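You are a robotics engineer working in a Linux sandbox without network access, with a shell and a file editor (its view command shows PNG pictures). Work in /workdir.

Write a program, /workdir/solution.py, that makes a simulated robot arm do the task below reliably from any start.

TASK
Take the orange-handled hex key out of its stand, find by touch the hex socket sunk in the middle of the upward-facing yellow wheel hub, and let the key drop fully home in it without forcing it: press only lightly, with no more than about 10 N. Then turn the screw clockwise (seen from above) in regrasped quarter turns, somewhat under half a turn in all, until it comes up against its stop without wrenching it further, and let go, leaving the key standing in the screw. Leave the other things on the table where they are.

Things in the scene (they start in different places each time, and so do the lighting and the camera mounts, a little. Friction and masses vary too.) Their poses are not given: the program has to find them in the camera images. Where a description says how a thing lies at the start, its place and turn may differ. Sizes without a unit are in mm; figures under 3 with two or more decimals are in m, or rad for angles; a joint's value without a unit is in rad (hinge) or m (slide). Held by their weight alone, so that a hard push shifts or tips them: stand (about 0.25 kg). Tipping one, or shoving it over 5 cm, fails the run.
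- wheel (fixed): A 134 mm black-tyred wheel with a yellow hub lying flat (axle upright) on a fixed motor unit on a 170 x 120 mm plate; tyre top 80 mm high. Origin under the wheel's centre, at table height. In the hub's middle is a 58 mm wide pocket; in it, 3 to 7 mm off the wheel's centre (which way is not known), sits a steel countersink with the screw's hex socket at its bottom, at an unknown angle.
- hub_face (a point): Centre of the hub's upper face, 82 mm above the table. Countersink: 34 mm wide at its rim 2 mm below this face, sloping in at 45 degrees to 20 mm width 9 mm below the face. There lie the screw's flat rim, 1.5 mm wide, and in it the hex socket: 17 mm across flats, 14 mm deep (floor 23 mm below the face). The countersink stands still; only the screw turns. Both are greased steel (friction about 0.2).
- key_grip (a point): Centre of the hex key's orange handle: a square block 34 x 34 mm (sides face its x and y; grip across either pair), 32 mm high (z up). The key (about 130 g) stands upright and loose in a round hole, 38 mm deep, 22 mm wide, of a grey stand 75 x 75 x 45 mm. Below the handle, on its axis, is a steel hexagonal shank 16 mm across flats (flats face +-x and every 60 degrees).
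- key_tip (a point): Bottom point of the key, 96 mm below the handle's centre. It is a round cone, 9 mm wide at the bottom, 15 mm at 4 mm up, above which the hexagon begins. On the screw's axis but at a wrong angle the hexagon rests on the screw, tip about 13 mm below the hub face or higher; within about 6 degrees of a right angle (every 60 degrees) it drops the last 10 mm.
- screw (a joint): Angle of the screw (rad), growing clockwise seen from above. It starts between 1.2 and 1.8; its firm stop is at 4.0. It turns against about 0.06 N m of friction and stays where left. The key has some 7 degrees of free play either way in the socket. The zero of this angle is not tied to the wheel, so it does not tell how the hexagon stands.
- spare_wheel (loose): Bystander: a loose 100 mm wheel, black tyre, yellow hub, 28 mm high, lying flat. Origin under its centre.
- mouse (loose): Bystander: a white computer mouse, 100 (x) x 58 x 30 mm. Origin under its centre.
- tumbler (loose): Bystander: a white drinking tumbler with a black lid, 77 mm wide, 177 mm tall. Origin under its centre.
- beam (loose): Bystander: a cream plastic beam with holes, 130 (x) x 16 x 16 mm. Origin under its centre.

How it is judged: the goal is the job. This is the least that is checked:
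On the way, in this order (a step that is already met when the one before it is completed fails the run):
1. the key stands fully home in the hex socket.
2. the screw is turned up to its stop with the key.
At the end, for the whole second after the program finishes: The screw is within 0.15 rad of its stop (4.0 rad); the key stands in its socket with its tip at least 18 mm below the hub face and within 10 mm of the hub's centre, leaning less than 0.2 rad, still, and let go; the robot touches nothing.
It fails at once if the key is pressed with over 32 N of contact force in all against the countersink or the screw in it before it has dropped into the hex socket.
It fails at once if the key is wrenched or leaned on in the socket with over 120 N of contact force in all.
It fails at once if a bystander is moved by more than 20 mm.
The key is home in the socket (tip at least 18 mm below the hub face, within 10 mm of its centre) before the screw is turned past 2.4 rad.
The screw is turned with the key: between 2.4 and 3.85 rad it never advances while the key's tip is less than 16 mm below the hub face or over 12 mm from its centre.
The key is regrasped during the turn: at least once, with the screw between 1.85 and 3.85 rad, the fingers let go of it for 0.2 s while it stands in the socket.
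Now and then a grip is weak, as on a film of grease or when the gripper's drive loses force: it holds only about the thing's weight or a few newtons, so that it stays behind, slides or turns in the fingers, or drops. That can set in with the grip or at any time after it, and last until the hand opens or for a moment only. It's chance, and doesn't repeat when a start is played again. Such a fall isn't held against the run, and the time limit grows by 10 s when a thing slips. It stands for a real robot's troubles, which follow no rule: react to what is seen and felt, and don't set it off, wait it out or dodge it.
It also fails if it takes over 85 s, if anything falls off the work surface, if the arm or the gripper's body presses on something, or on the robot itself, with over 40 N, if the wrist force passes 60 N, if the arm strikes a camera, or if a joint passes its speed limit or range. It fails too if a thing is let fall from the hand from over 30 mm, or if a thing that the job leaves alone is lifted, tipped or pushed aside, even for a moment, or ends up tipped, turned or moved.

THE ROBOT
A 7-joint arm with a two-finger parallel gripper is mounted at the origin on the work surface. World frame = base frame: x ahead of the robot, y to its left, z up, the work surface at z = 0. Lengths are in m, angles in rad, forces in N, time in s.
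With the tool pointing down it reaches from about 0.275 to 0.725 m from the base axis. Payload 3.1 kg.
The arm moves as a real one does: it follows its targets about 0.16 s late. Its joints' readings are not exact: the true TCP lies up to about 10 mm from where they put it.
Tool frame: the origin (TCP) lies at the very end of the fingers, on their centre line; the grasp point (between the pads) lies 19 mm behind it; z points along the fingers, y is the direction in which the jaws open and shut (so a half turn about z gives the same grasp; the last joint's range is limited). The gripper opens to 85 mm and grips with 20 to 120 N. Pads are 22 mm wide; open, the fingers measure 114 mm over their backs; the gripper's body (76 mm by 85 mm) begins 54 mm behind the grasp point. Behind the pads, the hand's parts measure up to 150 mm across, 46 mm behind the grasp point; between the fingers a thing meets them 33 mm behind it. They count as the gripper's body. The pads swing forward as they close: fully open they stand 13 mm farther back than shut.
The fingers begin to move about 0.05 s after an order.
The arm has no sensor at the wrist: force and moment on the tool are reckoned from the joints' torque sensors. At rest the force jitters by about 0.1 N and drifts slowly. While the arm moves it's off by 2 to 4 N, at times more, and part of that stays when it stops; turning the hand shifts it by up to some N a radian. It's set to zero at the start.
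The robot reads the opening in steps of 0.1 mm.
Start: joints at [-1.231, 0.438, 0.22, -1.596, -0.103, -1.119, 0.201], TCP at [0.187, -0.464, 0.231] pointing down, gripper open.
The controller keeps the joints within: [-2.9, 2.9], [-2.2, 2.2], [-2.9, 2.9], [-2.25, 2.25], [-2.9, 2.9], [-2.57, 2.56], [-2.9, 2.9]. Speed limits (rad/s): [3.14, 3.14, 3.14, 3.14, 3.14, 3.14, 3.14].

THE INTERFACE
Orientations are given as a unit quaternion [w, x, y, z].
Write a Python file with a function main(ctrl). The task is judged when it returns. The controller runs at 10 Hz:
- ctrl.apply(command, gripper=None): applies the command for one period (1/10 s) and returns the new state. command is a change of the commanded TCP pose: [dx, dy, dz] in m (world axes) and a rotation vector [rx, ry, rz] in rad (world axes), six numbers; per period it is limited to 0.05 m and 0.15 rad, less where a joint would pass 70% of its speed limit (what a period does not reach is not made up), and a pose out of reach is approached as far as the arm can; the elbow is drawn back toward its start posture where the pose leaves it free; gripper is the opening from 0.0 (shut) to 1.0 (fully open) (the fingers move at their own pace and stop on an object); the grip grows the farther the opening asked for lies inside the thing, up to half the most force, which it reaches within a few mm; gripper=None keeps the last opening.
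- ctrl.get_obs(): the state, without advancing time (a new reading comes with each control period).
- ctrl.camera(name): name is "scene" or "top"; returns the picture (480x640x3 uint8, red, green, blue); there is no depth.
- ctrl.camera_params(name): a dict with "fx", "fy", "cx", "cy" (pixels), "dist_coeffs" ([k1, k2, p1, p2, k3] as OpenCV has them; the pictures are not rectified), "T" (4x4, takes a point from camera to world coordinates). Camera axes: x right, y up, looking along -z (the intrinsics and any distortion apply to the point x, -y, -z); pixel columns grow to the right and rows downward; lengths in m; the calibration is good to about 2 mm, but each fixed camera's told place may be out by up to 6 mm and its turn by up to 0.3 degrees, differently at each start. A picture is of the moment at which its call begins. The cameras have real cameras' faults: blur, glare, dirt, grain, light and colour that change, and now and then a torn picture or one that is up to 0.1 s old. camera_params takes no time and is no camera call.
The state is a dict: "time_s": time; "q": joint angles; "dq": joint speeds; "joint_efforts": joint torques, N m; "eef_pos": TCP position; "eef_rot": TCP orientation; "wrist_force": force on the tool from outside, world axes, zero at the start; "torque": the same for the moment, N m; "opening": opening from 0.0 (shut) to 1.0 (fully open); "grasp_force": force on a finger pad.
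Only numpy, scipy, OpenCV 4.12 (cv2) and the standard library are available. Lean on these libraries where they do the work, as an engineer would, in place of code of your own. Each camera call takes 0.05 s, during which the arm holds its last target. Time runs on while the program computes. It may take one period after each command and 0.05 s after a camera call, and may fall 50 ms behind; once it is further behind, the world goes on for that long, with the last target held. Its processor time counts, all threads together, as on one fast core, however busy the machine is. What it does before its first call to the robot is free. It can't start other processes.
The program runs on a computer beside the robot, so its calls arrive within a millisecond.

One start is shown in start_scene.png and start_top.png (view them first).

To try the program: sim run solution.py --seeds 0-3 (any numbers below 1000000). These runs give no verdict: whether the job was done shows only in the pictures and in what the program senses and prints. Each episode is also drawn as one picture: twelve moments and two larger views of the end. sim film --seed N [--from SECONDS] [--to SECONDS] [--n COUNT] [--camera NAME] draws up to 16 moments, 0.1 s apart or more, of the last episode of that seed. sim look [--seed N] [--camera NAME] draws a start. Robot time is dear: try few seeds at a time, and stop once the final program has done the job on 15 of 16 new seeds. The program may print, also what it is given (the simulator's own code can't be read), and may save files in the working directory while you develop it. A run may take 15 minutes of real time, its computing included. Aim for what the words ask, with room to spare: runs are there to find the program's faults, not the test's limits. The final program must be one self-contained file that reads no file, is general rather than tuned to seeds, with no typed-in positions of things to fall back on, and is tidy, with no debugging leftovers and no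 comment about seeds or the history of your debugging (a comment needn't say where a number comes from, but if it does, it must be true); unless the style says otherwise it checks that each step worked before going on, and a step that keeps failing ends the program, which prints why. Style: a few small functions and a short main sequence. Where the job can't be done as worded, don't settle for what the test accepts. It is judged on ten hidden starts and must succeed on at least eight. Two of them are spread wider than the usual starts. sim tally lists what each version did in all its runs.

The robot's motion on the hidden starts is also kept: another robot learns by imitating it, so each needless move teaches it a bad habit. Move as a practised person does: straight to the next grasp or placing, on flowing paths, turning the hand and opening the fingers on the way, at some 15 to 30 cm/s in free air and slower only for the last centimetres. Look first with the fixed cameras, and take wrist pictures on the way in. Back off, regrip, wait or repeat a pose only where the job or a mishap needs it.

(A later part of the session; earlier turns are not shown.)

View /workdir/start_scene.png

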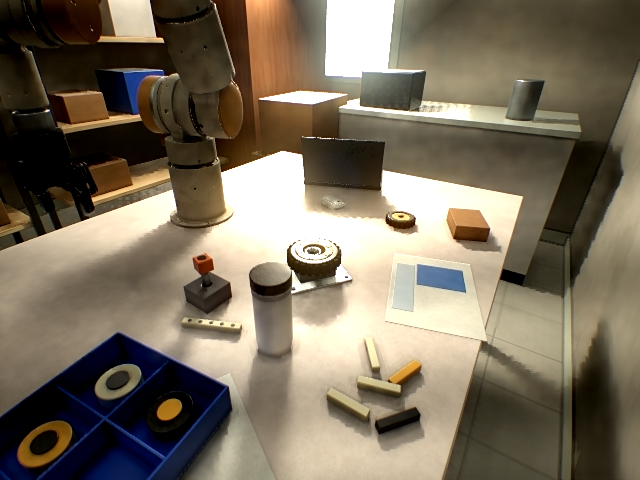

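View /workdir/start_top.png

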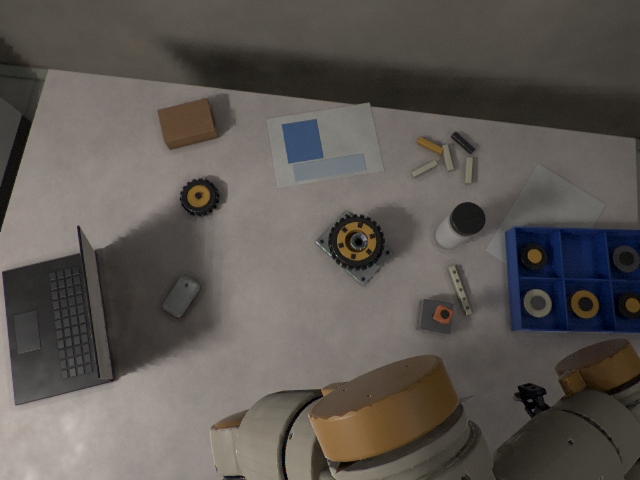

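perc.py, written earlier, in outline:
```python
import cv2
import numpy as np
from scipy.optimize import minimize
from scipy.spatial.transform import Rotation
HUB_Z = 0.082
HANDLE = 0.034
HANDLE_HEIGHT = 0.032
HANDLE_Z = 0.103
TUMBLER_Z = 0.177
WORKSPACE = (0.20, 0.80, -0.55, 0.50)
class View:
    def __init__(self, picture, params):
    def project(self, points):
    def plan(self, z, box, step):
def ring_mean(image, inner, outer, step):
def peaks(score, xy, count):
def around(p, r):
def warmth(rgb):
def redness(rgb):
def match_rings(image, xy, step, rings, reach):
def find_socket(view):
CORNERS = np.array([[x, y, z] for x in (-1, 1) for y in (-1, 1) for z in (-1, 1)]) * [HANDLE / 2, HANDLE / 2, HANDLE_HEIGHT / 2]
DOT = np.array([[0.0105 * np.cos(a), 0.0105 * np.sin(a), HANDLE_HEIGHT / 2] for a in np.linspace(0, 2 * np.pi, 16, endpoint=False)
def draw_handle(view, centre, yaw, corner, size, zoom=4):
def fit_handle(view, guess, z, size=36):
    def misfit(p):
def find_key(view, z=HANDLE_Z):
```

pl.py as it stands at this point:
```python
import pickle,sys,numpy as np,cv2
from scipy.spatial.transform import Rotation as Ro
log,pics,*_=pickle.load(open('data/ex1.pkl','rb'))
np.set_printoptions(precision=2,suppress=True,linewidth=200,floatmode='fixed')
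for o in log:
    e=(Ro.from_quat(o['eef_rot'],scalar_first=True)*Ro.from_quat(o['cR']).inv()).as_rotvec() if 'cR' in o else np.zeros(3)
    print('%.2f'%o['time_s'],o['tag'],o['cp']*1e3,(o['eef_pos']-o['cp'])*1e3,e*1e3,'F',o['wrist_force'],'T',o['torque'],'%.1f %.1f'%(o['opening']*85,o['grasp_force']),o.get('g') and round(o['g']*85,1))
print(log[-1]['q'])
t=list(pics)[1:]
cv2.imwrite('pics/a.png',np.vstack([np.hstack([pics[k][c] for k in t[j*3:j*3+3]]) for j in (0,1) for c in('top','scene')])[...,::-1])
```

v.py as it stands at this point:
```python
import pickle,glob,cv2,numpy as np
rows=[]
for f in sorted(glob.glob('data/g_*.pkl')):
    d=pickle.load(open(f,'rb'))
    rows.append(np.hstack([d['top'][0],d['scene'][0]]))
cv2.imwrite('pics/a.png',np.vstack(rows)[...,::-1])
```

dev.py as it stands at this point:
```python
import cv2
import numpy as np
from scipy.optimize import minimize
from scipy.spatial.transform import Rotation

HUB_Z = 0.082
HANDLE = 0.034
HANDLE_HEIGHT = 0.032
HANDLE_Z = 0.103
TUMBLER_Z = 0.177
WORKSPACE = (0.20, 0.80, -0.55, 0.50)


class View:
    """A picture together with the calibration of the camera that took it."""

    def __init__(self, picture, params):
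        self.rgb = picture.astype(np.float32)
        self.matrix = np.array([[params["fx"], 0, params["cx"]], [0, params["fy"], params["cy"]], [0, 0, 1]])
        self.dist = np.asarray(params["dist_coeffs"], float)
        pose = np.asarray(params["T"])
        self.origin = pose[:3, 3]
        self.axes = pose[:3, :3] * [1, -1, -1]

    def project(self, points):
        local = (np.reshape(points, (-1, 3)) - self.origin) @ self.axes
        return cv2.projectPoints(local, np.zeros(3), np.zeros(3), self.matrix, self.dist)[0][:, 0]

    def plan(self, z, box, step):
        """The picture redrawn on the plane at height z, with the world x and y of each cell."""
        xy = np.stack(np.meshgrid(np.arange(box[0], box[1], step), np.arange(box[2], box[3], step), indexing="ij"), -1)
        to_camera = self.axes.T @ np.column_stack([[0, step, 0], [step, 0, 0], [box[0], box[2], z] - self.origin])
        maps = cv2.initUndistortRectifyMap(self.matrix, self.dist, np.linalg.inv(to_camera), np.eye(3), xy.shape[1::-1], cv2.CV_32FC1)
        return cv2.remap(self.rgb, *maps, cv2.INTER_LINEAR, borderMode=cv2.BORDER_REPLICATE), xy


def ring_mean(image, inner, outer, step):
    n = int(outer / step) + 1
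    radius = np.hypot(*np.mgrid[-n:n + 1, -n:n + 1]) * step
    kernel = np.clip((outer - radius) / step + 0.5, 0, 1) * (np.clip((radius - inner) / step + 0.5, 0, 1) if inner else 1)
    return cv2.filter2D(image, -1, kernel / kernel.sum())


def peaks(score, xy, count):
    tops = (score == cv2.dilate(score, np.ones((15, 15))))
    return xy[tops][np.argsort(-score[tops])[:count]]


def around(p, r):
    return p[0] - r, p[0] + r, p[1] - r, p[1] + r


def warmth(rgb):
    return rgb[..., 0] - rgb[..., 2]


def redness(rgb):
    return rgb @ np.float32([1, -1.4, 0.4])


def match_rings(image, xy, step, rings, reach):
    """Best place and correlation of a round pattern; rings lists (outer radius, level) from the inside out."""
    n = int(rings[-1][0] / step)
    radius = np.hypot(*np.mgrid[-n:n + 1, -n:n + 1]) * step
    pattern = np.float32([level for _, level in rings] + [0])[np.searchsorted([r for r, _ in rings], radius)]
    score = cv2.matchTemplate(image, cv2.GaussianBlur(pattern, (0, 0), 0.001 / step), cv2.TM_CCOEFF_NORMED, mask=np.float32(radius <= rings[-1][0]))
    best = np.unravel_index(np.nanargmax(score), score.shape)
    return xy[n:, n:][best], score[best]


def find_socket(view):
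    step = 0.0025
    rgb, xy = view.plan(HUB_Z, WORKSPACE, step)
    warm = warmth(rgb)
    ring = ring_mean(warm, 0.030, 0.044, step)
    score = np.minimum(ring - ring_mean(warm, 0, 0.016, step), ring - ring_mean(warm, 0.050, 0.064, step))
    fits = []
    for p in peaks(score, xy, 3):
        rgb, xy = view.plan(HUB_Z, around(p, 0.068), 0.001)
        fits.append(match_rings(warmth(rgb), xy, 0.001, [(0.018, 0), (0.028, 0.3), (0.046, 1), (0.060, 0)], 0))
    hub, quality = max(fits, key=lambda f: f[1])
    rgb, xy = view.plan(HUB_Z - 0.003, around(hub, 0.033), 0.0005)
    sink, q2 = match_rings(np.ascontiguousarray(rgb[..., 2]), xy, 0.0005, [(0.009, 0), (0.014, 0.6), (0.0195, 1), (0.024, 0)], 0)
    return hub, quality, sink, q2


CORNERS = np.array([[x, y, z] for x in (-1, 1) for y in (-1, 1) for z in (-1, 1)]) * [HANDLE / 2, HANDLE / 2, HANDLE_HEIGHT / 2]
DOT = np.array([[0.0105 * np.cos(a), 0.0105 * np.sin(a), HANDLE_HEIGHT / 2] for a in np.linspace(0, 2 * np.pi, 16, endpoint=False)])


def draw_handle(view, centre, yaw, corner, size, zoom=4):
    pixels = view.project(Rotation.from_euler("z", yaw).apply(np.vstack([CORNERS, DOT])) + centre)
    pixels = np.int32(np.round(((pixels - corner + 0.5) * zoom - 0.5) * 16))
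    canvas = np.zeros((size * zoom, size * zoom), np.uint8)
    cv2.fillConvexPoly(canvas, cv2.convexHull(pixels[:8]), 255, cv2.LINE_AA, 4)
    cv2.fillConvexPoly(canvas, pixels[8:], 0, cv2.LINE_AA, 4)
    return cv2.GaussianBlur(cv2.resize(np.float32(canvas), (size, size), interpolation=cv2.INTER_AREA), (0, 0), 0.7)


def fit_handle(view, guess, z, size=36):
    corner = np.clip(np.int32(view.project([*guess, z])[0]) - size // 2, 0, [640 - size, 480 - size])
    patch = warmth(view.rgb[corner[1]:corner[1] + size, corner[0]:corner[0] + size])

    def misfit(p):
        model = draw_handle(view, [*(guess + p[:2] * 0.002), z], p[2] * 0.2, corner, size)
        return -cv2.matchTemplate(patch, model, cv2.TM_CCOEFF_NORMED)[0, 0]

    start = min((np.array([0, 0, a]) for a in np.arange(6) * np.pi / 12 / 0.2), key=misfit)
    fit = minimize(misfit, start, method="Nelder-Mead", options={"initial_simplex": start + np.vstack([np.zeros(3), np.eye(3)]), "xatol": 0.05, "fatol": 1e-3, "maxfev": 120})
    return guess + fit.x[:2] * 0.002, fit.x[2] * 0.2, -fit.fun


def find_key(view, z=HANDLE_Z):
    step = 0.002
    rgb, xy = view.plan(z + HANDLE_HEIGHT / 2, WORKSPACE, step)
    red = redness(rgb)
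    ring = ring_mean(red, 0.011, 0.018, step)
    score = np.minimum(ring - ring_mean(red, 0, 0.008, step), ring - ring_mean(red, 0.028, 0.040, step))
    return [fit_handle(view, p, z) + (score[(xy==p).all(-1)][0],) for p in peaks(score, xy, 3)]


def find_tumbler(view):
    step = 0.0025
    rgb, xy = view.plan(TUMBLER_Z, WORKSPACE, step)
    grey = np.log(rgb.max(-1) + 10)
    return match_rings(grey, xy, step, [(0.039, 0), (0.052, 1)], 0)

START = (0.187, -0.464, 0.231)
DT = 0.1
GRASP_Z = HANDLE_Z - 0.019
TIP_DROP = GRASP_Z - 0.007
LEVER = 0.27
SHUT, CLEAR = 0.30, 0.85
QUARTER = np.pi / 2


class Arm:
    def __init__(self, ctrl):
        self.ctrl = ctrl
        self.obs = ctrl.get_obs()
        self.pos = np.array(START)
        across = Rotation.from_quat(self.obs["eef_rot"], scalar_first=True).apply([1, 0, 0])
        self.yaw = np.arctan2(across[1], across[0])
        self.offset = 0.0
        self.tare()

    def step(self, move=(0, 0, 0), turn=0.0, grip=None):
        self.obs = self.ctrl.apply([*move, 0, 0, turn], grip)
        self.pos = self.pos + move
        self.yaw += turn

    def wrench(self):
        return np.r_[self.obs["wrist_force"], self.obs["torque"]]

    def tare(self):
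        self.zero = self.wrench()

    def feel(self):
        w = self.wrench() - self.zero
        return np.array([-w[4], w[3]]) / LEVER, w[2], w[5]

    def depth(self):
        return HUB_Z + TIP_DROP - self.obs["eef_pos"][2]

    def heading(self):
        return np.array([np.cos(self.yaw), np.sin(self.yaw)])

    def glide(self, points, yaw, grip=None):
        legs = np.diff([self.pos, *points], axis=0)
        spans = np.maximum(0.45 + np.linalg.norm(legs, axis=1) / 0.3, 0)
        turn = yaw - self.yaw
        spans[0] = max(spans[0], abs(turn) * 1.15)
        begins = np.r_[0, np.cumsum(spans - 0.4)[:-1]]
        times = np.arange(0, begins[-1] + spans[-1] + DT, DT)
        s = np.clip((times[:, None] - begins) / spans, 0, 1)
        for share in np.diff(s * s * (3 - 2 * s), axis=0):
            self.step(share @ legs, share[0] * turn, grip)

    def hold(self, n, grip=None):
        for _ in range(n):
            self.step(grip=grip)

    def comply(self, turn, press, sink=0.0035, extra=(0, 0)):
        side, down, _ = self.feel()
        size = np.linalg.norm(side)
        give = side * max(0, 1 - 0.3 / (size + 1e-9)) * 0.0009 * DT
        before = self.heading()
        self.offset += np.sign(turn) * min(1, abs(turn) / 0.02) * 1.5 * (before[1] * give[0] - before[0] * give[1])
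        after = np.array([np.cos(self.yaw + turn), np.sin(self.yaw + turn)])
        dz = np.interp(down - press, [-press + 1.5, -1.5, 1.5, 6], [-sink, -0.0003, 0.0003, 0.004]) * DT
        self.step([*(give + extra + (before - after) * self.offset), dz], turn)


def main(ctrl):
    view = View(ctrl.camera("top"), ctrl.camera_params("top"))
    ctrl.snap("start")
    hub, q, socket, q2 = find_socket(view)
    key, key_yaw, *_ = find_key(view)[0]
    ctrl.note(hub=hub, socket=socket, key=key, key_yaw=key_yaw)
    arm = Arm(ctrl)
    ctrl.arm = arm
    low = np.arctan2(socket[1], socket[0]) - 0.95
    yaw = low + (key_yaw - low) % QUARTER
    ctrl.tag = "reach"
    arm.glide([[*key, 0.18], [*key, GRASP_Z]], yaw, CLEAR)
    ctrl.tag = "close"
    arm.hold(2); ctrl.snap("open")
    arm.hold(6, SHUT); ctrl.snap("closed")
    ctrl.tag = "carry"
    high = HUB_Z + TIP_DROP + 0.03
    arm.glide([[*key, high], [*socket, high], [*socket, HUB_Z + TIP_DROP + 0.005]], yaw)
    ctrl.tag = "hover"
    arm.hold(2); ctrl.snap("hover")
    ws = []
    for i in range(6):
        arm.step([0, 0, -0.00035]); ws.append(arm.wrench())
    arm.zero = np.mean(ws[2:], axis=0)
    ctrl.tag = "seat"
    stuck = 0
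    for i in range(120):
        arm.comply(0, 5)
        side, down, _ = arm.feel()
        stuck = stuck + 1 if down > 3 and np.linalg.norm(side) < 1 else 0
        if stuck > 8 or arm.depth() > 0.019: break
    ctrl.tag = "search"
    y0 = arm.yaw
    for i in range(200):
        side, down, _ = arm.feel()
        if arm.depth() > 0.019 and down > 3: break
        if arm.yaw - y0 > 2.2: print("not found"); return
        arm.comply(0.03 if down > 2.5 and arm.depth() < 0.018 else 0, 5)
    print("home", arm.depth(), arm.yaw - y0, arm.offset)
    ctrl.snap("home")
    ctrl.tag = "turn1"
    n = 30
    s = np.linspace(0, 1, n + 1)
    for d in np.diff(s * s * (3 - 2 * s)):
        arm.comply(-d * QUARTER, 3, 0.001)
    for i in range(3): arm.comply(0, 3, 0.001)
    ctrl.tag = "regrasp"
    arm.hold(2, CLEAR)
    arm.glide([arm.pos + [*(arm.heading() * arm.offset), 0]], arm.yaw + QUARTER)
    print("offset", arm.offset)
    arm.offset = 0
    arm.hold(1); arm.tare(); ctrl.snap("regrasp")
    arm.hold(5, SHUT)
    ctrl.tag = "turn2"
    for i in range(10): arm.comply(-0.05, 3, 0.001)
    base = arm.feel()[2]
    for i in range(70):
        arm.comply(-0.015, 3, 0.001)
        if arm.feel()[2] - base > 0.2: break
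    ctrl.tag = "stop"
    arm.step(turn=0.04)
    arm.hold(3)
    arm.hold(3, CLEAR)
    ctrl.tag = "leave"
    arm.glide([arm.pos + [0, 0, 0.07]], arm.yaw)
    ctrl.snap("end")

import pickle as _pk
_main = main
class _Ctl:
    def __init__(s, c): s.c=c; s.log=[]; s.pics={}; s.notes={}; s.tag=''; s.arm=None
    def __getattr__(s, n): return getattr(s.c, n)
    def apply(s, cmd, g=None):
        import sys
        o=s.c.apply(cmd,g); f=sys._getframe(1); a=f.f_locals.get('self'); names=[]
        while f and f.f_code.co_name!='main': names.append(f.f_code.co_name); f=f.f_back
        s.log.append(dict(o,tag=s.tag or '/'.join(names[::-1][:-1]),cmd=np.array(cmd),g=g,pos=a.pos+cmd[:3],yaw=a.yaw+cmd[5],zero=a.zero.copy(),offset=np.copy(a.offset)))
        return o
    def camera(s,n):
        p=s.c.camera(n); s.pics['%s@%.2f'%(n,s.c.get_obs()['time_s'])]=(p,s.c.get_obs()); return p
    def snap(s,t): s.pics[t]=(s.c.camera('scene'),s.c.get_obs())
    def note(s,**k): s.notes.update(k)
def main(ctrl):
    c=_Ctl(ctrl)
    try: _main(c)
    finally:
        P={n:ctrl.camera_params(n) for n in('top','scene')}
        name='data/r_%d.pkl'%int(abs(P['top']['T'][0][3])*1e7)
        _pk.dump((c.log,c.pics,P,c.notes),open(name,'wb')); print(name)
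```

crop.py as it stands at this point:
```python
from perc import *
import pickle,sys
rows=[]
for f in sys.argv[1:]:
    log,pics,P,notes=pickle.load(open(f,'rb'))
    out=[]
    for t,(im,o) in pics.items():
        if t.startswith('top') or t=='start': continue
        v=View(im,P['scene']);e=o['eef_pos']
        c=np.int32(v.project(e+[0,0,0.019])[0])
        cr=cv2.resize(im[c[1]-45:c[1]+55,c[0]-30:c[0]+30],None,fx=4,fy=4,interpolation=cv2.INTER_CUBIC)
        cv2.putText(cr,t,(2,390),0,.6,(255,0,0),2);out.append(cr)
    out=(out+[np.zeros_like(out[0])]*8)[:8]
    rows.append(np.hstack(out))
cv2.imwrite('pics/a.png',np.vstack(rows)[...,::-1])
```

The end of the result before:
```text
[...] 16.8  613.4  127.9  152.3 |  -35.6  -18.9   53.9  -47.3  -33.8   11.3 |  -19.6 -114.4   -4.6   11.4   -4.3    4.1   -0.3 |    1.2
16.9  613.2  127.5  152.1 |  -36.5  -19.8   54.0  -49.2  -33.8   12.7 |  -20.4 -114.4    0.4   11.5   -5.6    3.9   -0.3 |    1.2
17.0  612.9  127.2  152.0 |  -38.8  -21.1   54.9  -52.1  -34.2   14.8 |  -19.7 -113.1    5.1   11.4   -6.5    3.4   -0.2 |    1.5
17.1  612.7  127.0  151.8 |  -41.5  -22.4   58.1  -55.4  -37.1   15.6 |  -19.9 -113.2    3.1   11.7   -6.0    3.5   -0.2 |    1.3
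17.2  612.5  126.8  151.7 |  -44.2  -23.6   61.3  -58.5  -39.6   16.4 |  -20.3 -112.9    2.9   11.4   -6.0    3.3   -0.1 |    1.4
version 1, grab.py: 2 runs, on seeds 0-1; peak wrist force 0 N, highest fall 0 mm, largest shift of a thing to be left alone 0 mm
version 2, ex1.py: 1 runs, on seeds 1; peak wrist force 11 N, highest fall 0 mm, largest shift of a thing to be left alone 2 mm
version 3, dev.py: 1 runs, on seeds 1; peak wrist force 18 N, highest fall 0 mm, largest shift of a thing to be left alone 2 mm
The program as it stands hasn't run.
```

```bash
cd /workdir; cat >> perc.py <<'E'


def box(half_x, y0, y1, z0, z1, shift=0.0):
    return np.array([[x, y + s, z] for x in (-half_x, half_x) for y in (y0, y1) for z, s in ((z0, 0), (z1, shift))])


def hand_parts(opening):
    gap = opening * 0.085 / 2
    reach = np.sqrt(0.0666 ** 2 - (gap + 0.0115) ** 2)
    tip = 0.0656 - reach - 0.015 + 0.0
    return gap, tip
E
python3 - <<'E'
s=open('/workdir/perc.py').read()
s=s[:s.index('def hand_parts')]+'''
def hand_parts(gap, tip):
    finger = [box(0.011, gap, gap + 0.0145, tip, tip + 0.040),
              box(0.0135, gap + 0.006, gap + 0.024, tip + 0.036, tip + 0.052, 0.006),
              box(0.0175, gap - 0.004, gap + 0.008, tip + 0.042, 0.098, 0.010 - gap)]
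    return finger + [part * [1, -1, 1] for part in finger] + [box(0.030, -0.036, 0.036, 0.080, 0.105)]
'''
open('/workdir/perc.py','w').write(s)
E
cat > th.py <<'E'
from perc import *
import pickle
def locate(view,bg,tcp,yaw,gap,tip,size=110):
    corner=np.int32(view.project(tcp+[0,0,0.04])[0])-size//2
    cut=np.s_[corner[1]:corner[1]+size,corner[0]:corner[0]+size]
    now,before=view.rgb[cut].max(-1),bg.rgb[cut].max(-1)
    black=np.percentile(now,5);cap=black+0.6*(np.percentile(before,60)-black)
    now,before=np.clip(now,black,cap),np.clip(before,black,cap)
    gain=((now-before)**2-(now-black)**2)/(cap-black)**2
    canvas=np.zeros((size*4,size*4),np.uint8)
    R=Rotation.from_euler('z',yaw)
    for p in hand_parts(gap,tip):
        px=np.int32(((view.project(R.apply(p)+tcp)-corner+.5)*4-.5)*16)
        cv2.fillConvexPoly(canvas,cv2.convexHull(px),1,cv2.LINE_8,4)
    g=cv2.resize(np.float32(gain),None,fx=4,fy=4)
    sc=cv2.matchTemplate(g,np.float32(canvas[48:-48,48:-48]),cv2.TM_CCORR)/canvas.sum()
    _,best,_,at=cv2.minMaxLoc(sc)
    sh=(np.array(at)-48)
    im=cv2.resize(np.uint8(255*(view.rgb[cut]/255)**.6),None,fx=4,fy=4,interpolation=cv2.INTER_CUBIC)
    for c in cv2.findContours(canvas,cv2.RETR_LIST,cv2.CHAIN_APPROX_NONE)[0]: cv2.polylines(im,[c+sh],True,(0,255,0),1)
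    return sh/4,best,im
if __name__=='__main__':
    log,pics,P,hub,sink,k=pickle.load(open('data/ex1.pkl','rb'))
    bg=View(pics['start']['scene'],P['scene']);out=[]
    for t in('hover','down'):
        r=locate(View(pics[t]['scene'],P['scene']),bg,pics[t]['obs']['eef_pos'],-0.654,0.0425,0.013);print(r[:2]);out.append(r[2])
    log,pics,P,n=pickle.load(open('data/r_2465333.pkl','rb'))
    r=locate(View(pics['open'][0],P['scene']),bg,pics['open'][1]['eef_pos'],-0.654,0.036,0.009);print(r[:2]);out.append(r[2])
    cv2.imwrite('pics/a.png',cv2.resize(np.hstack(out)[...,::-1],None,fx=1.4,fy=1.4))
E
python3 th.py
```

View /workdir/pics/a.png

```text
(array([-2.  , -1.75]), 0.7059769591158407)
(array([-2.  , -2.25]), 0.738729535955935)
(array([-2.  , -2.75]), 0.7244302750444204)
```

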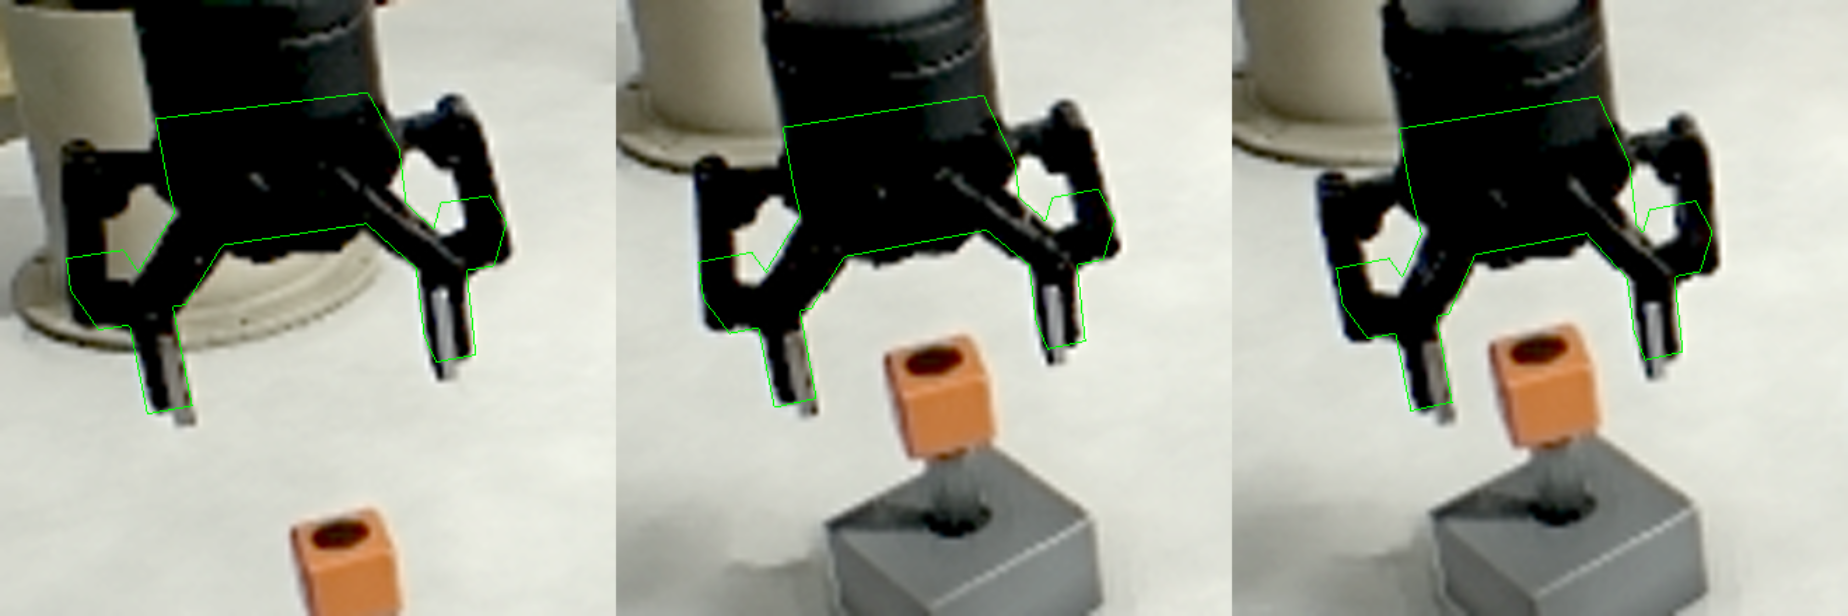

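```bash
cd /workdir; python3 - <<'E'
s=open('/workdir/perc.py').read()
s=s[:s.index('def box(')]+'''
# Half of the hand at the opening CLEAR, as bars: y and height above the TCP of both ends, radius, half width in x (mm).
HAND_BARS = [(39.5, 12, 39.5, 43, 3.5, 11), (45, 20, 45, 50, 5, 10), (44, 53, 62, 59, 6, 13), (44, 53, 13, 102, 6, 19),
             (62, 59, 62, 107, 6, 10), (62, 107, 31, 108, 5, 8), (0, 102, 28, 102, 12, 19), (0, 112, 26, 112, 12, 30)]


def hand_parts(gap=0, tip=0):
    rim = np.array([[np.cos(a), np.sin(a)] for a in np.arange(8) * np.pi / 4])
    for y0, h0, y1, h1, radius, half in HAND_BARS:
        outline = np.vstack([[y0, h0] + radius * rim, [y1, h1] + radius * rim])
        for side in (-1, 1):
            yield np.array([[x, side * y, h] for x in (-half, half) for y, h in outline]) / 1000
'''
open('/workdir/perc.py','w').write(s)
E
sed -i 's/size=110/size=120/; s/tcp+\[0,0,0.04\]/tcp+[0,0,0.06]/' th.py; python3 th.py
```

View /workdir/pics/a.png

```text
(array([-1.5,  0.5]), 0.5695722106777493)
(array([-2.  ,  0.25]), 0.6035822910571484)
(array([-1.25,  1.25]), 0.6755692692089594)
```

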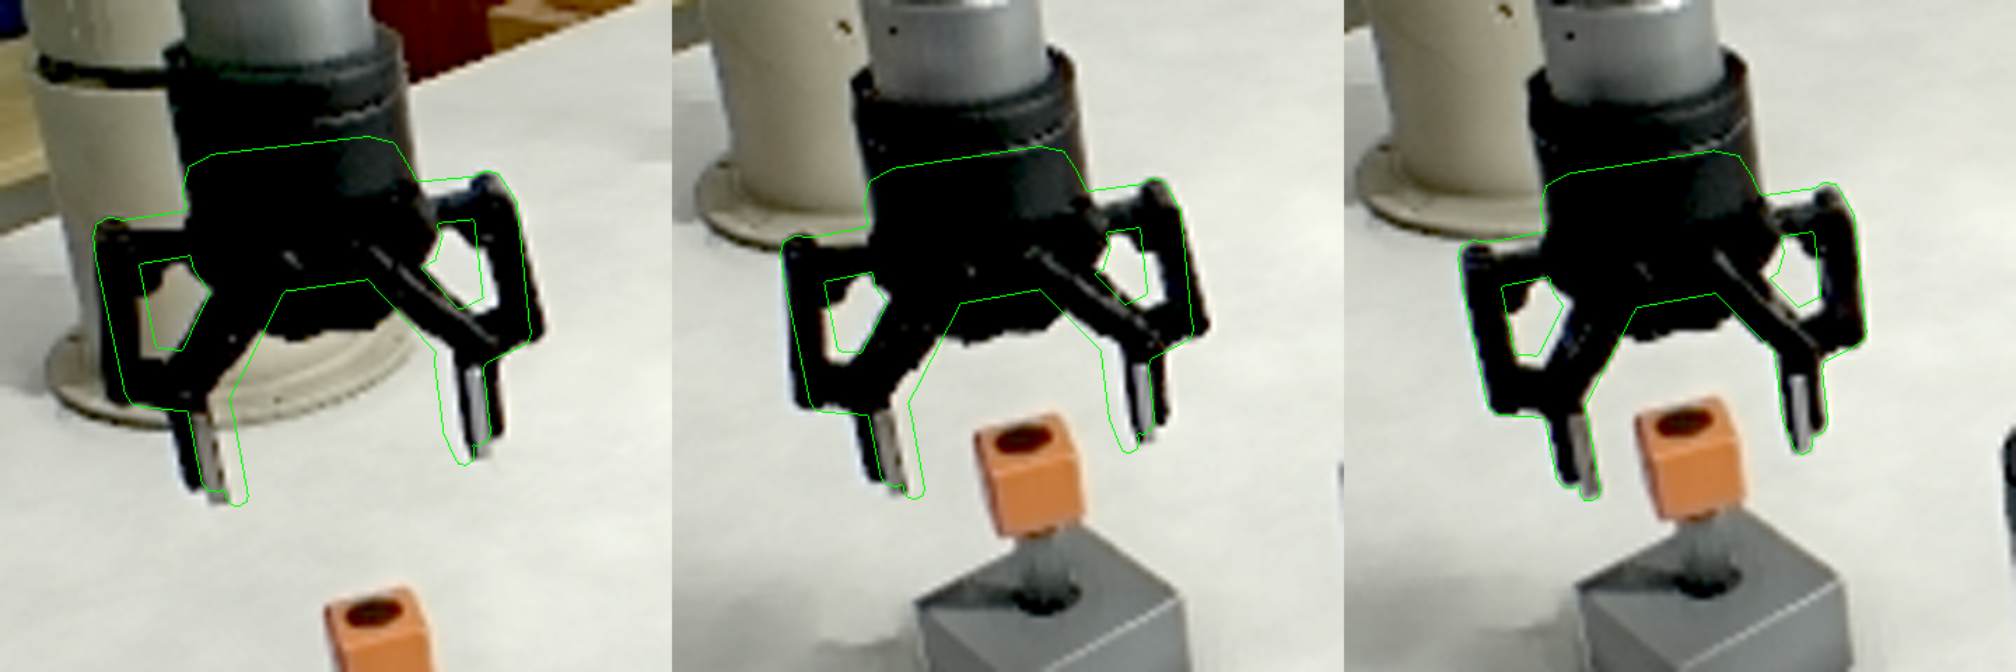

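```bash
cd /workdir; cat > solution.py <<'E'
"""Take the hex key from its stand, seat it in the wheel's screw by touch and turn the screw to its stop."""
import cv2
import numpy as np
from scipy.optimize import minimize
from scipy.spatial.transform import Rotation

DT = 0.1
QUARTER = np.pi / 2
START = (0.187, -0.464, 0.231)          # commanded TCP at the start
WORKSPACE = (0.20, 0.80, -0.55, 0.50)   # x and y range searched in the pictures

HUB_Z = 0.082
HANDLE_Z = 0.103                        # handle's centre while the key is in its stand
HANDLE_SIZE = np.array([0.034, 0.034, 0.032])
TUMBLER_Z = 0.177
GRASP_Z = HANDLE_Z - 0.019              # TCP height for taking the key
FACE_Z = HUB_Z + 0.096 - 0.019          # TCP height that puts the key's tip level with the hub face
LEVER = 0.27                            # from the key's tip to the point that wrist moments refer to

# Jaw openings: a firm grip, a light pinch, just slack around the handle, clear of its corners.
FIRM, PINCH, SLACK, CLEAR = np.array([26.0, 33.6, 35.0, 72.0]) / 85

# Half of the hand, opened to CLEAR, as bars in mm: y and height above the TCP of both ends, radius, half width in x.
HAND_BARS = [(39.5, 12, 39.5, 43, 3.5, 11), (45, 20, 45, 50, 5, 10), (44, 53, 62, 59, 6, 13),
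             (44, 53, 13, 102, 6, 19), (62, 59, 62, 107, 6, 10), (62, 107, 31, 108, 5, 8),
             (0, 94, 14, 94, 12, 30), (0, 112, 26, 112, 12, 30)]


class Failure(Exception):
    """A step that could not be done."""


def unit(angle):
    return np.array([np.cos(angle), np.sin(angle)])


def turned(points, yaw):
    return Rotation.from_euler("z", yaw).apply(points)


# ---------------------------------------------------------------- seeing

class View:
    """A picture with the calibration of the camera that took it."""

    def __init__(self, ctrl, name):
        self.rgb = ctrl.camera(name).astype(np.float32)
        p = ctrl.camera_params(name)
        self.matrix = np.array([[p["fx"], 0, p["cx"]], [0, p["fy"], p["cy"]], [0, 0, 1]])
        self.dist = np.asarray(p["dist_coeffs"], float)
        self.origin = np.asarray(p["T"])[:3, 3]
        self.axes = np.asarray(p["T"])[:3, :3] * [1, -1, -1]

    def project(self, points):
        local = (np.reshape(points, (-1, 3)) - self.origin) @ self.axes
        return cv2.projectPoints(local, np.zeros(3), np.zeros(3), self.matrix, self.dist)[0][:, 0]

    def unproject(self, pixel, z):
        ray = self.axes @ [*cv2.undistortPoints(np.reshape(pixel, (1, 1, 2)), self.matrix, self.dist).ravel(), 1]
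        return (self.origin + ray * (z - self.origin[2]) / ray[2])[:2]

    def patch(self, point, size):
        """A square of the picture about a world point, and its top left pixel."""
        corner = np.round(self.project(point)[0]) - size // 2
        return cv2.getRectSubPix(self.rgb, (size, size), tuple(corner + (size - 1) / 2)), corner

    def plan(self, z, area, step):
        """The picture redrawn on the level plane at height z, and the world x, y of each cell."""
        xy = np.moveaxis(np.mgrid[area[0]:area[1]:step, area[2]:area[3]:step], 0, -1)
        rays = self.axes.T @ np.column_stack([[0, step, 0], [step, 0, 0], [area[0], area[2], z] - self.origin])
        maps = cv2.initUndistortRectifyMap(self.matrix, self.dist, np.linalg.inv(rays), np.eye(3),
                                           xy.shape[1::-1], cv2.CV_32FC1)
        return cv2.remap(self.rgb, *maps, cv2.INTER_LINEAR, borderMode=cv2.BORDER_REPLICATE), xy

    def draw(self, solids, corner, size):
        """Convex solids, given as (points, level), painted in order on a patch at four times its resolution."""
        canvas = np.zeros((4 * size, 4 * size), np.float32)
        for points, level in solids:
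            pixels = np.int32(16 * (4 * (self.project(points) - corner) + 1.5))
            cv2.fillConvexPoly(canvas, cv2.convexHull(pixels), level, shift=4)
        return canvas


def warmth(rgb):
    return rgb[..., 0] - rgb[..., 2]


def redness(rgb):
    return rgb @ np.float32([1, -1.4, 0.4])


def around(p, reach):
    return p[0] - reach, p[0] + reach, p[1] - reach, p[1] + reach


def radii(reach, step):
    n = int(reach / step)
    return np.hypot(*np.mgrid[-n:n + 1, -n:n + 1]) * step


def ring_spots(view, z, colour, hole, ring, outside):
    """The three places where a ring of the colour stands out most against both its hole and its outside."""
    step = 0.002
    rgb, xy = view.plan(z, WORKSPACE, step)
    r = radii(outside[1], step)
    bands = [np.float32((r >= a) & (r <= b)) for a, b in (hole, ring, outside)]
    within, on, beyond = (cv2.filter2D(colour(rgb), -1, band / band.sum()) for band in bands)
    score = on - np.maximum(within, beyond)
    tops = score == cv2.dilate(score, np.ones((25, 25)))
    return xy[tops][np.argsort(-score[tops])[:3]]


def match_rings(view, z, area, step, colour, rings):
    """Place and correlation of the best match of a round pattern, listed outward as (radius, level)."""
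    rgb, xy = view.plan(z, area, step)
    edges, levels = zip(*rings)
    r = radii(edges[-1], step)
    pattern = cv2.GaussianBlur(np.float32([*levels, levels[-1]])[np.searchsorted(edges, r)], (0, 0), 0.001 / step)
    score = cv2.matchTemplate(colour(rgb), pattern, cv2.TM_CCOEFF_NORMED, mask=np.float32(r <= edges[-1]))
    score = np.nan_to_num(score, posinf=0)
    best = np.unravel_index(np.argmax(score), score.shape)
    return xy[len(r) // 2:, len(r) // 2:][best], score[best]


def find_socket(view):
    """The steel countersink inside the yellow hub, or None."""
    spots = ring_spots(view, HUB_Z, warmth, (0, 0.016), (0.030, 0.044), (0.050, 0.064))
    pattern = [(0.018, 0), (0.028, 0.3), (0.046, 1), (0.060, 0)]
    hub, fit = max((match_rings(view, HUB_Z, around(p, 0.068), 0.001, warmth, pattern) for p in spots),
                   key=lambda match: match[1])
    if fit < 0.6:
        return None
    pattern = [(0.009, 0), (0.014, 0.6), (0.0195, 1), (0.024, 0)]
    sink, fit = match_rings(view, HUB_Z - 0.003, around(hub, 0.032), 0.0005, lambda rgb: rgb[..., 2], pattern)
    return sink if fit > 0.3 else hub


def find_tumbler(view):
    return match_rings(view, TUMBLER_Z, WORKSPACE, 0.0025, lambda rgb: np.log(rgb.max(-1) + 10),
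                       [(0.039, 0), (0.052, 1)])[0]


def handle_solids(centre, yaw):
    """The orange block and the dark dot on its top."""
    block = (np.array(list(np.ndindex(2, 2, 2))) - 0.5) * HANDLE_SIZE
    dot = [[*(0.0105 * unit(a)), HANDLE_SIZE[2] / 2] for a in np.arange(12) * np.pi / 6]
    return [(turned(block, yaw) + centre, 1), (np.add(dot, centre), 0)]


def fit_handle(view, guess):
    """Place, yaw and correlation of the handle in its stand near a guess."""
    size = 36
    rgb, corner = view.patch([*guess, HANDLE_Z], size)
    scale = np.array([0.002, 0.002, 0.2])

    def misfit(p):
        dx, dy, yaw = p * scale
        model = view.draw(handle_solids([guess[0] + dx, guess[1] + dy, HANDLE_Z], yaw), corner, size)
        model = cv2.GaussianBlur(cv2.resize(model, (size, size), interpolation=cv2.INTER_AREA), (0, 0), 0.7)
        return -cv2.matchTemplate(warmth(rgb), model, cv2.TM_CCOEFF_NORMED)[0, 0]

    first = min(([0, 0, a] / scale for a in np.arange(6) * QUARTER / 6), key=misfit)
    fit = minimize(misfit, first, method="Nelder-Mead",
                   options={"initial_simplex": first + np.eye(4, 3), "xatol": 0.05, "fatol": 1e-3, "maxfev": 120})
    return guess + (fit.x * scale)[:2], (fit.x * scale)[2], -fit.fun


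def find_key(view):
    """Place and yaw of the key's handle, or None."""
    for spot in ring_spots(view, HANDLE_Z + HANDLE_SIZE[2] / 2, redness, (0, 0.008), (0.011, 0.018), (0.028, 0.040)):
        place, yaw, fit = fit_handle(view, spot)
        if fit > 0.78:
            return place, yaw
    return None


def bar_solids(bars, tcp, yaw, side):
    rim = np.array([unit(a) for a in np.arange(8) * np.pi / 4])
    for y0, h0, y1, h1, radius, half in bars:
        outline = np.vstack([[y0, h0] + radius * rim, [y1, h1] + radius * rim])
        yield turned([[x, side * y, h] for x in (-half, half) for y, h in outline], yaw) / 1000 + tcp


def best_shift(image, model, method):
    """Shift in pixels, up to 12 either way, that best lays a drawn model on a patch, and its score."""
    score = cv2.matchTemplate(cv2.resize(image, model.shape), model[48:-48, 48:-48], method)
    _, best, _, at = cv2.minMaxLoc(score)
    return (np.array(at) - 48) / 4, best


def hand_shift(view, empty, tcp, yaw):
    """How far in pixels the open hand is seen from where the joints put it, and how well its outline fits."""
    size = 130
    (now, corner), (before, _) = (v.patch(tcp + [0, 0, 0.06], size) for v in (view, empty))
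    now, before = now.max(-1), before.max(-1)
    black = np.percentile(now, 5)
    span = 0.6 * (np.percentile(before, 60) - black) + 1
    now, before = (np.clip((grey - black) / span, 0, 1) for grey in (now, before))
    model = view.draw([(s, 1) for side in (-1, 1) for s in bar_solids(HAND_BARS, tcp, yaw, side)], corner, size)
    shift, score = best_shift(np.float32((now - before) ** 2 - now ** 2), model, cv2.TM_CCORR)
    return shift, score / model.sum()


def held_shift(view, tcp, yaw):
    """How far in pixels the gripped handle is seen from its proper place between the pads, and how well it fits."""
    size = 60
    centre = tcp + [0, 0, 0.019]
    rgb, corner = view.patch(centre, size)
    near = np.sign((view.origin - tcp)[:2] @ unit(yaw + QUARTER))
    finger = bar_solids([(20.5, 5, 20.5, 60, 3.5, 11), (26, 13, 26, 60, 5, 10)], tcp, yaw, near)
    model = view.draw(handle_solids(centre, yaw) + [(s, 0) for s in finger], corner, size)
    return best_shift(redness(rgb), cv2.GaussianBlur(model, (0, 0), 3), cv2.TM_CCOEFF_NORMED)


# ---------------------------------------------------------------- moving and feeling

class Arm:
    """Keeps the commanded pose of a tool that points down, and reads what the tool feels."""

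    def __init__(self, ctrl):
        self.ctrl = ctrl
        self.obs = ctrl.get_obs()
        self.pos = np.array(START)
        x_axis = Rotation.from_quat(self.obs["eef_rot"], scalar_first=True).apply([1, 0, 0])
        self.yaw = np.arctan2(x_axis[1], x_axis[0])
        self.zero = self.wrench()
        self.offset = 0.0

    def step(self, move=(0, 0, 0), turn=0.0, grip=None):
        self.obs = self.ctrl.apply([*move, 0, 0, turn], grip)
        self.pos = self.pos + move
        self.yaw += turn

    def hold(self, periods, grip=None):
        for _ in range(periods):
            self.step(grip=grip)

    def glide(self, points, yaw=None, grip=None):
        """Flow through the points on eased, overlapping legs, turning the hand on the longest of them."""
        legs = np.diff([self.pos, *points], axis=0)
        turn = 0.0 if yaw is None else yaw - self.yaw
        spans = 0.45 + np.linalg.norm(legs, axis=1) / 0.3
        longest = np.argmax(spans)
        spans[longest] = max(spans[longest], 1.1 * abs(turn))
        begins = np.r_[0, np.cumsum(spans - 0.4)[:-1]]
        s = np.clip((np.arange(0, begins[-1] + spans[-1] + DT, DT)[:, None] - begins) / spans, 0, 1)
        for shares in np.diff(s * s * (3 - 2 * s), axis=0):
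            self.step(shares @ legs, shares[longest] * turn, grip)

    def wrench(self):
        return np.r_[self.obs["wrist_force"], self.obs["torque"]]

    def feel(self):
        """Sideways force on the key's tip (from the moments, which are the cleaner signal) and upward force."""
        w = self.wrench() - self.zero
        return np.array([-w[4], w[3]]) / LEVER, w[2]

    @property
    def tcp(self):
        return self.obs["eef_pos"]

    @property
    def gap(self):
        return self.obs["opening"] * 0.085

    @property
    def pad_force(self):
        return self.obs["grasp_force"]


# ---------------------------------------------------------------- the steps

def survey(ctrl):
    for _ in range(4):
        top = View(ctrl, "top")
        key, socket = find_key(top), find_socket(top)
        if key is not None and socket is not None:
            return *key, socket, find_tumbler(top)
    raise Failure("the key or the hub is not in sight")


def grasp_yaw(key, key_yaw, tumbler, camera):
    """Jaws as nearly along the scene camera's line of sight as the handle and the tumbler allow."""
    sight = np.arctan2(*(camera[:2] - key)[::-1]) + QUARTER
    yaw = sight + (key_yaw - sight + QUARTER / 2) % QUARTER - QUARTER / 2

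    def room(yaw):
        local = np.abs(turned([*(tumbler - key), 0], -yaw)[:2])
        return np.linalg.norm(np.maximum(local - [0.02, 0.07], 0)) - 0.039

    other = yaw - np.copysign(QUARTER, yaw - sight)
    return other if room(yaw) < min(0.02, room(other)) else yaw


def aim(arm, empty, key):
    """The key's place in the arm's own readings, from where the scene camera sees it against the hand."""
    view = View(arm.ctrl, "scene")
    shift, hand_fit = hand_shift(view, empty, arm.tcp, arm.yaw)
    seen, _, key_fit = fit_handle(empty, key)
    seen = view.unproject(view.project([*seen, HANDLE_Z])[0] - shift, HANDLE_Z)
    print("aim", shift, hand_fit, key_fit, (seen - key) * 1e3)
    if hand_fit < 0.2 or key_fit < 0.7:
        return key
    sight = (key - view.origin[:2]) / np.linalg.norm(key - view.origin[:2])
    return seen - 0.4 * sight * (sight @ (seen - key))


def seat(arm):
    """Lower the tip, following the slope it meets, until it is walled in on two sides."""
    way, walled, touched, contact = unit(arm.yaw), False, False, 0
    arm.zero = arm.wrench()
    for _ in range(200):
        side, down = arm.feel()
        push = np.linalg.norm(side)
        depth = FACE_Z - arm.tcp[2]
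        touched = touched or down > 1.6 or push > 0.6
        if not touched:
            arm.zero += 0.25 * (arm.wrench() - arm.zero)
        wall = push > 0.7 + 0.28 * max(down, 0)
        if wall:
            if walled and side @ way < -0.3 * push and contact >= 3:
                arm.step([*(side / push * 0.001), 0], grip=SLACK)
                return True
            way, walled = side / push, True
        contact = contact + 1 if down > 3 else 0
        if depth > 0.018 and down < 2:
            return True
        slide = 0.003 if wall or down > 3.5 else 0
        sink = np.interp(down, [2, 4.5, 8, 12], [-0.0035, 0, 0, 0.003])
        arm.step(np.array([*(way * slide), sink]) * DT)
    return False


def twist(arm, rate, grip):
    """Turn clockwise for one period, giving way to sideways force."""
    side, _ = arm.feel()
    give = side * max(0, 1 - 0.7 / (np.linalg.norm(side) + 1e-9)) * 0.002 * DT
    arm.step([*give, 0], -rate * DT, grip)


def main(ctrl):
    arm = Arm(ctrl)
    empty = View(ctrl, "scene")
    key, key_yaw, socket, tumbler = survey(ctrl)
    yaw = grasp_yaw(key, key_yaw, tumbler, empty.origin)
    arm.glide([[*key, 0.195], [*key, 0.15]], yaw, CLEAR)
    arm.hold(2)
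    spot = aim(arm, empty, key)
    ctrl.note(key=key, yaw=yaw, socket=socket, spot=spot)
    socket = socket + spot - key
    arm.glide([[*spot, GRASP_Z]])
    arm.hold(1)
    arm.hold(4, FIRM)
    print("held", held_shift(View(ctrl, "scene"), arm.tcp, arm.yaw))
    high = FACE_Z + 0.03
    arm.glide([[*spot, high], [*socket, high]], max(yaw, np.arctan2(socket[1], socket[0]) + 0.45))
    arm.hold(1)
    print("held", held_shift(View(ctrl, "scene"), arm.tcp, arm.yaw))
    arm.glide([[*socket, FACE_Z + 0.004]])
    arm.hold(1)
    if not seat(arm):
        return print("no seat")
    print("seated", (arm.tcp - [*socket, FACE_Z]) * 1e3)
    arm.hold(2, SLACK)
    arm.glide([[*arm.pos[:2], FACE_Z - 0.020]])
    arm.zero = arm.wrench()
    View(ctrl, "scene")
    n = 0
    for i in range(55):
        twist(arm, 0.45, SLACK)
        n = n + 1 if arm.pad_force > 1.5 else 0
        if n >= 3:
            break
    else:
        return print("no catch")
    View(ctrl, "scene")
    for rate in np.r_[0.6, [0.8] * 16, 0.6, 0.4, 0.2]:
        twist(arm, rate, PINCH)
    arm.hold(1)
    arm.hold(2, CLEAR)
    arm.glide([arm.pos], arm.yaw + QUARTER)
    arm.hold(1)
    arm.zero = arm.wrench()
    View(ctrl, "scene")
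    arm.hold(4, PINCH)
    for rate in [0.3, 0.6, 0.6, 0.6, 0.6, 0.6, 0.4, 0.3]:
        twist(arm, rate, PINCH)
    tz = []
    for i in range(80):
        twist(arm, 0.18, PINCH)
        tz.append(arm.obs["torque"][2])
        if tz[-1] - np.median(tz[-10:]) > 0.18:
            break
    arm.step(turn=0.03, grip=CLEAR)
    arm.hold(1)
    arm.glide([arm.pos + [0, 0, 0.07]])
    View(ctrl, "scene")
E
cat > show.py <<'E'
import pickle,sys,numpy as np
log,pics,P,notes=pickle.load(open(sys.argv[1],'rb'))
t0=float(sys.argv[2]) if len(sys.argv)>2 else 0; t1=float(sys.argv[3]) if len(sys.argv)>3 else 999; k=int(sys.argv[4]) if len(sys.argv)>4 else 1
f=lambda v,n=1:' '.join(('%%.%df'%n)%x for x in np.ravel(v))
for o in log[::k]:
    if t0<=o['time_s']<=t1:
        w=np.r_[o['wrist_force'],o['torque']]-o['zero']
        print('%.1f %s'%(o['time_s'],o['tag'].split('/')[-1]),f(o['eef_pos']*1e3),'e',f((o['eef_pos']-o['pos'])*1e3),'y %.2f'%o['yaw'],'F',f(w[2]),'S',f([-w[4]/.27,w[3]/.27]),'Tz %.2f'%w[5],'g %.1f %.1f'%(o['opening']*85,o['grasp_force']))
E
sed -i "s/^from perc import \*/from solution import *\nfrom mk import mk/; s/View(im,P\['scene'\])/mk(im,P['scene'])/; s/ or t=='start'/ or o['time_s']<0.5/" crop.py
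cat > mk.py <<'E'
from solution import View
def mk(im,p):
    class C:
        camera=lambda s,n:im
        camera_params=lambda s,n:p
    return View(C(),'')
E
cat solution.py wrap.py > dev.py; sim run dev.py --seeds 1; python3 show.py data/r_2465333.pkl 6.5; python3 crop.py data/r_2465333.pkl
```

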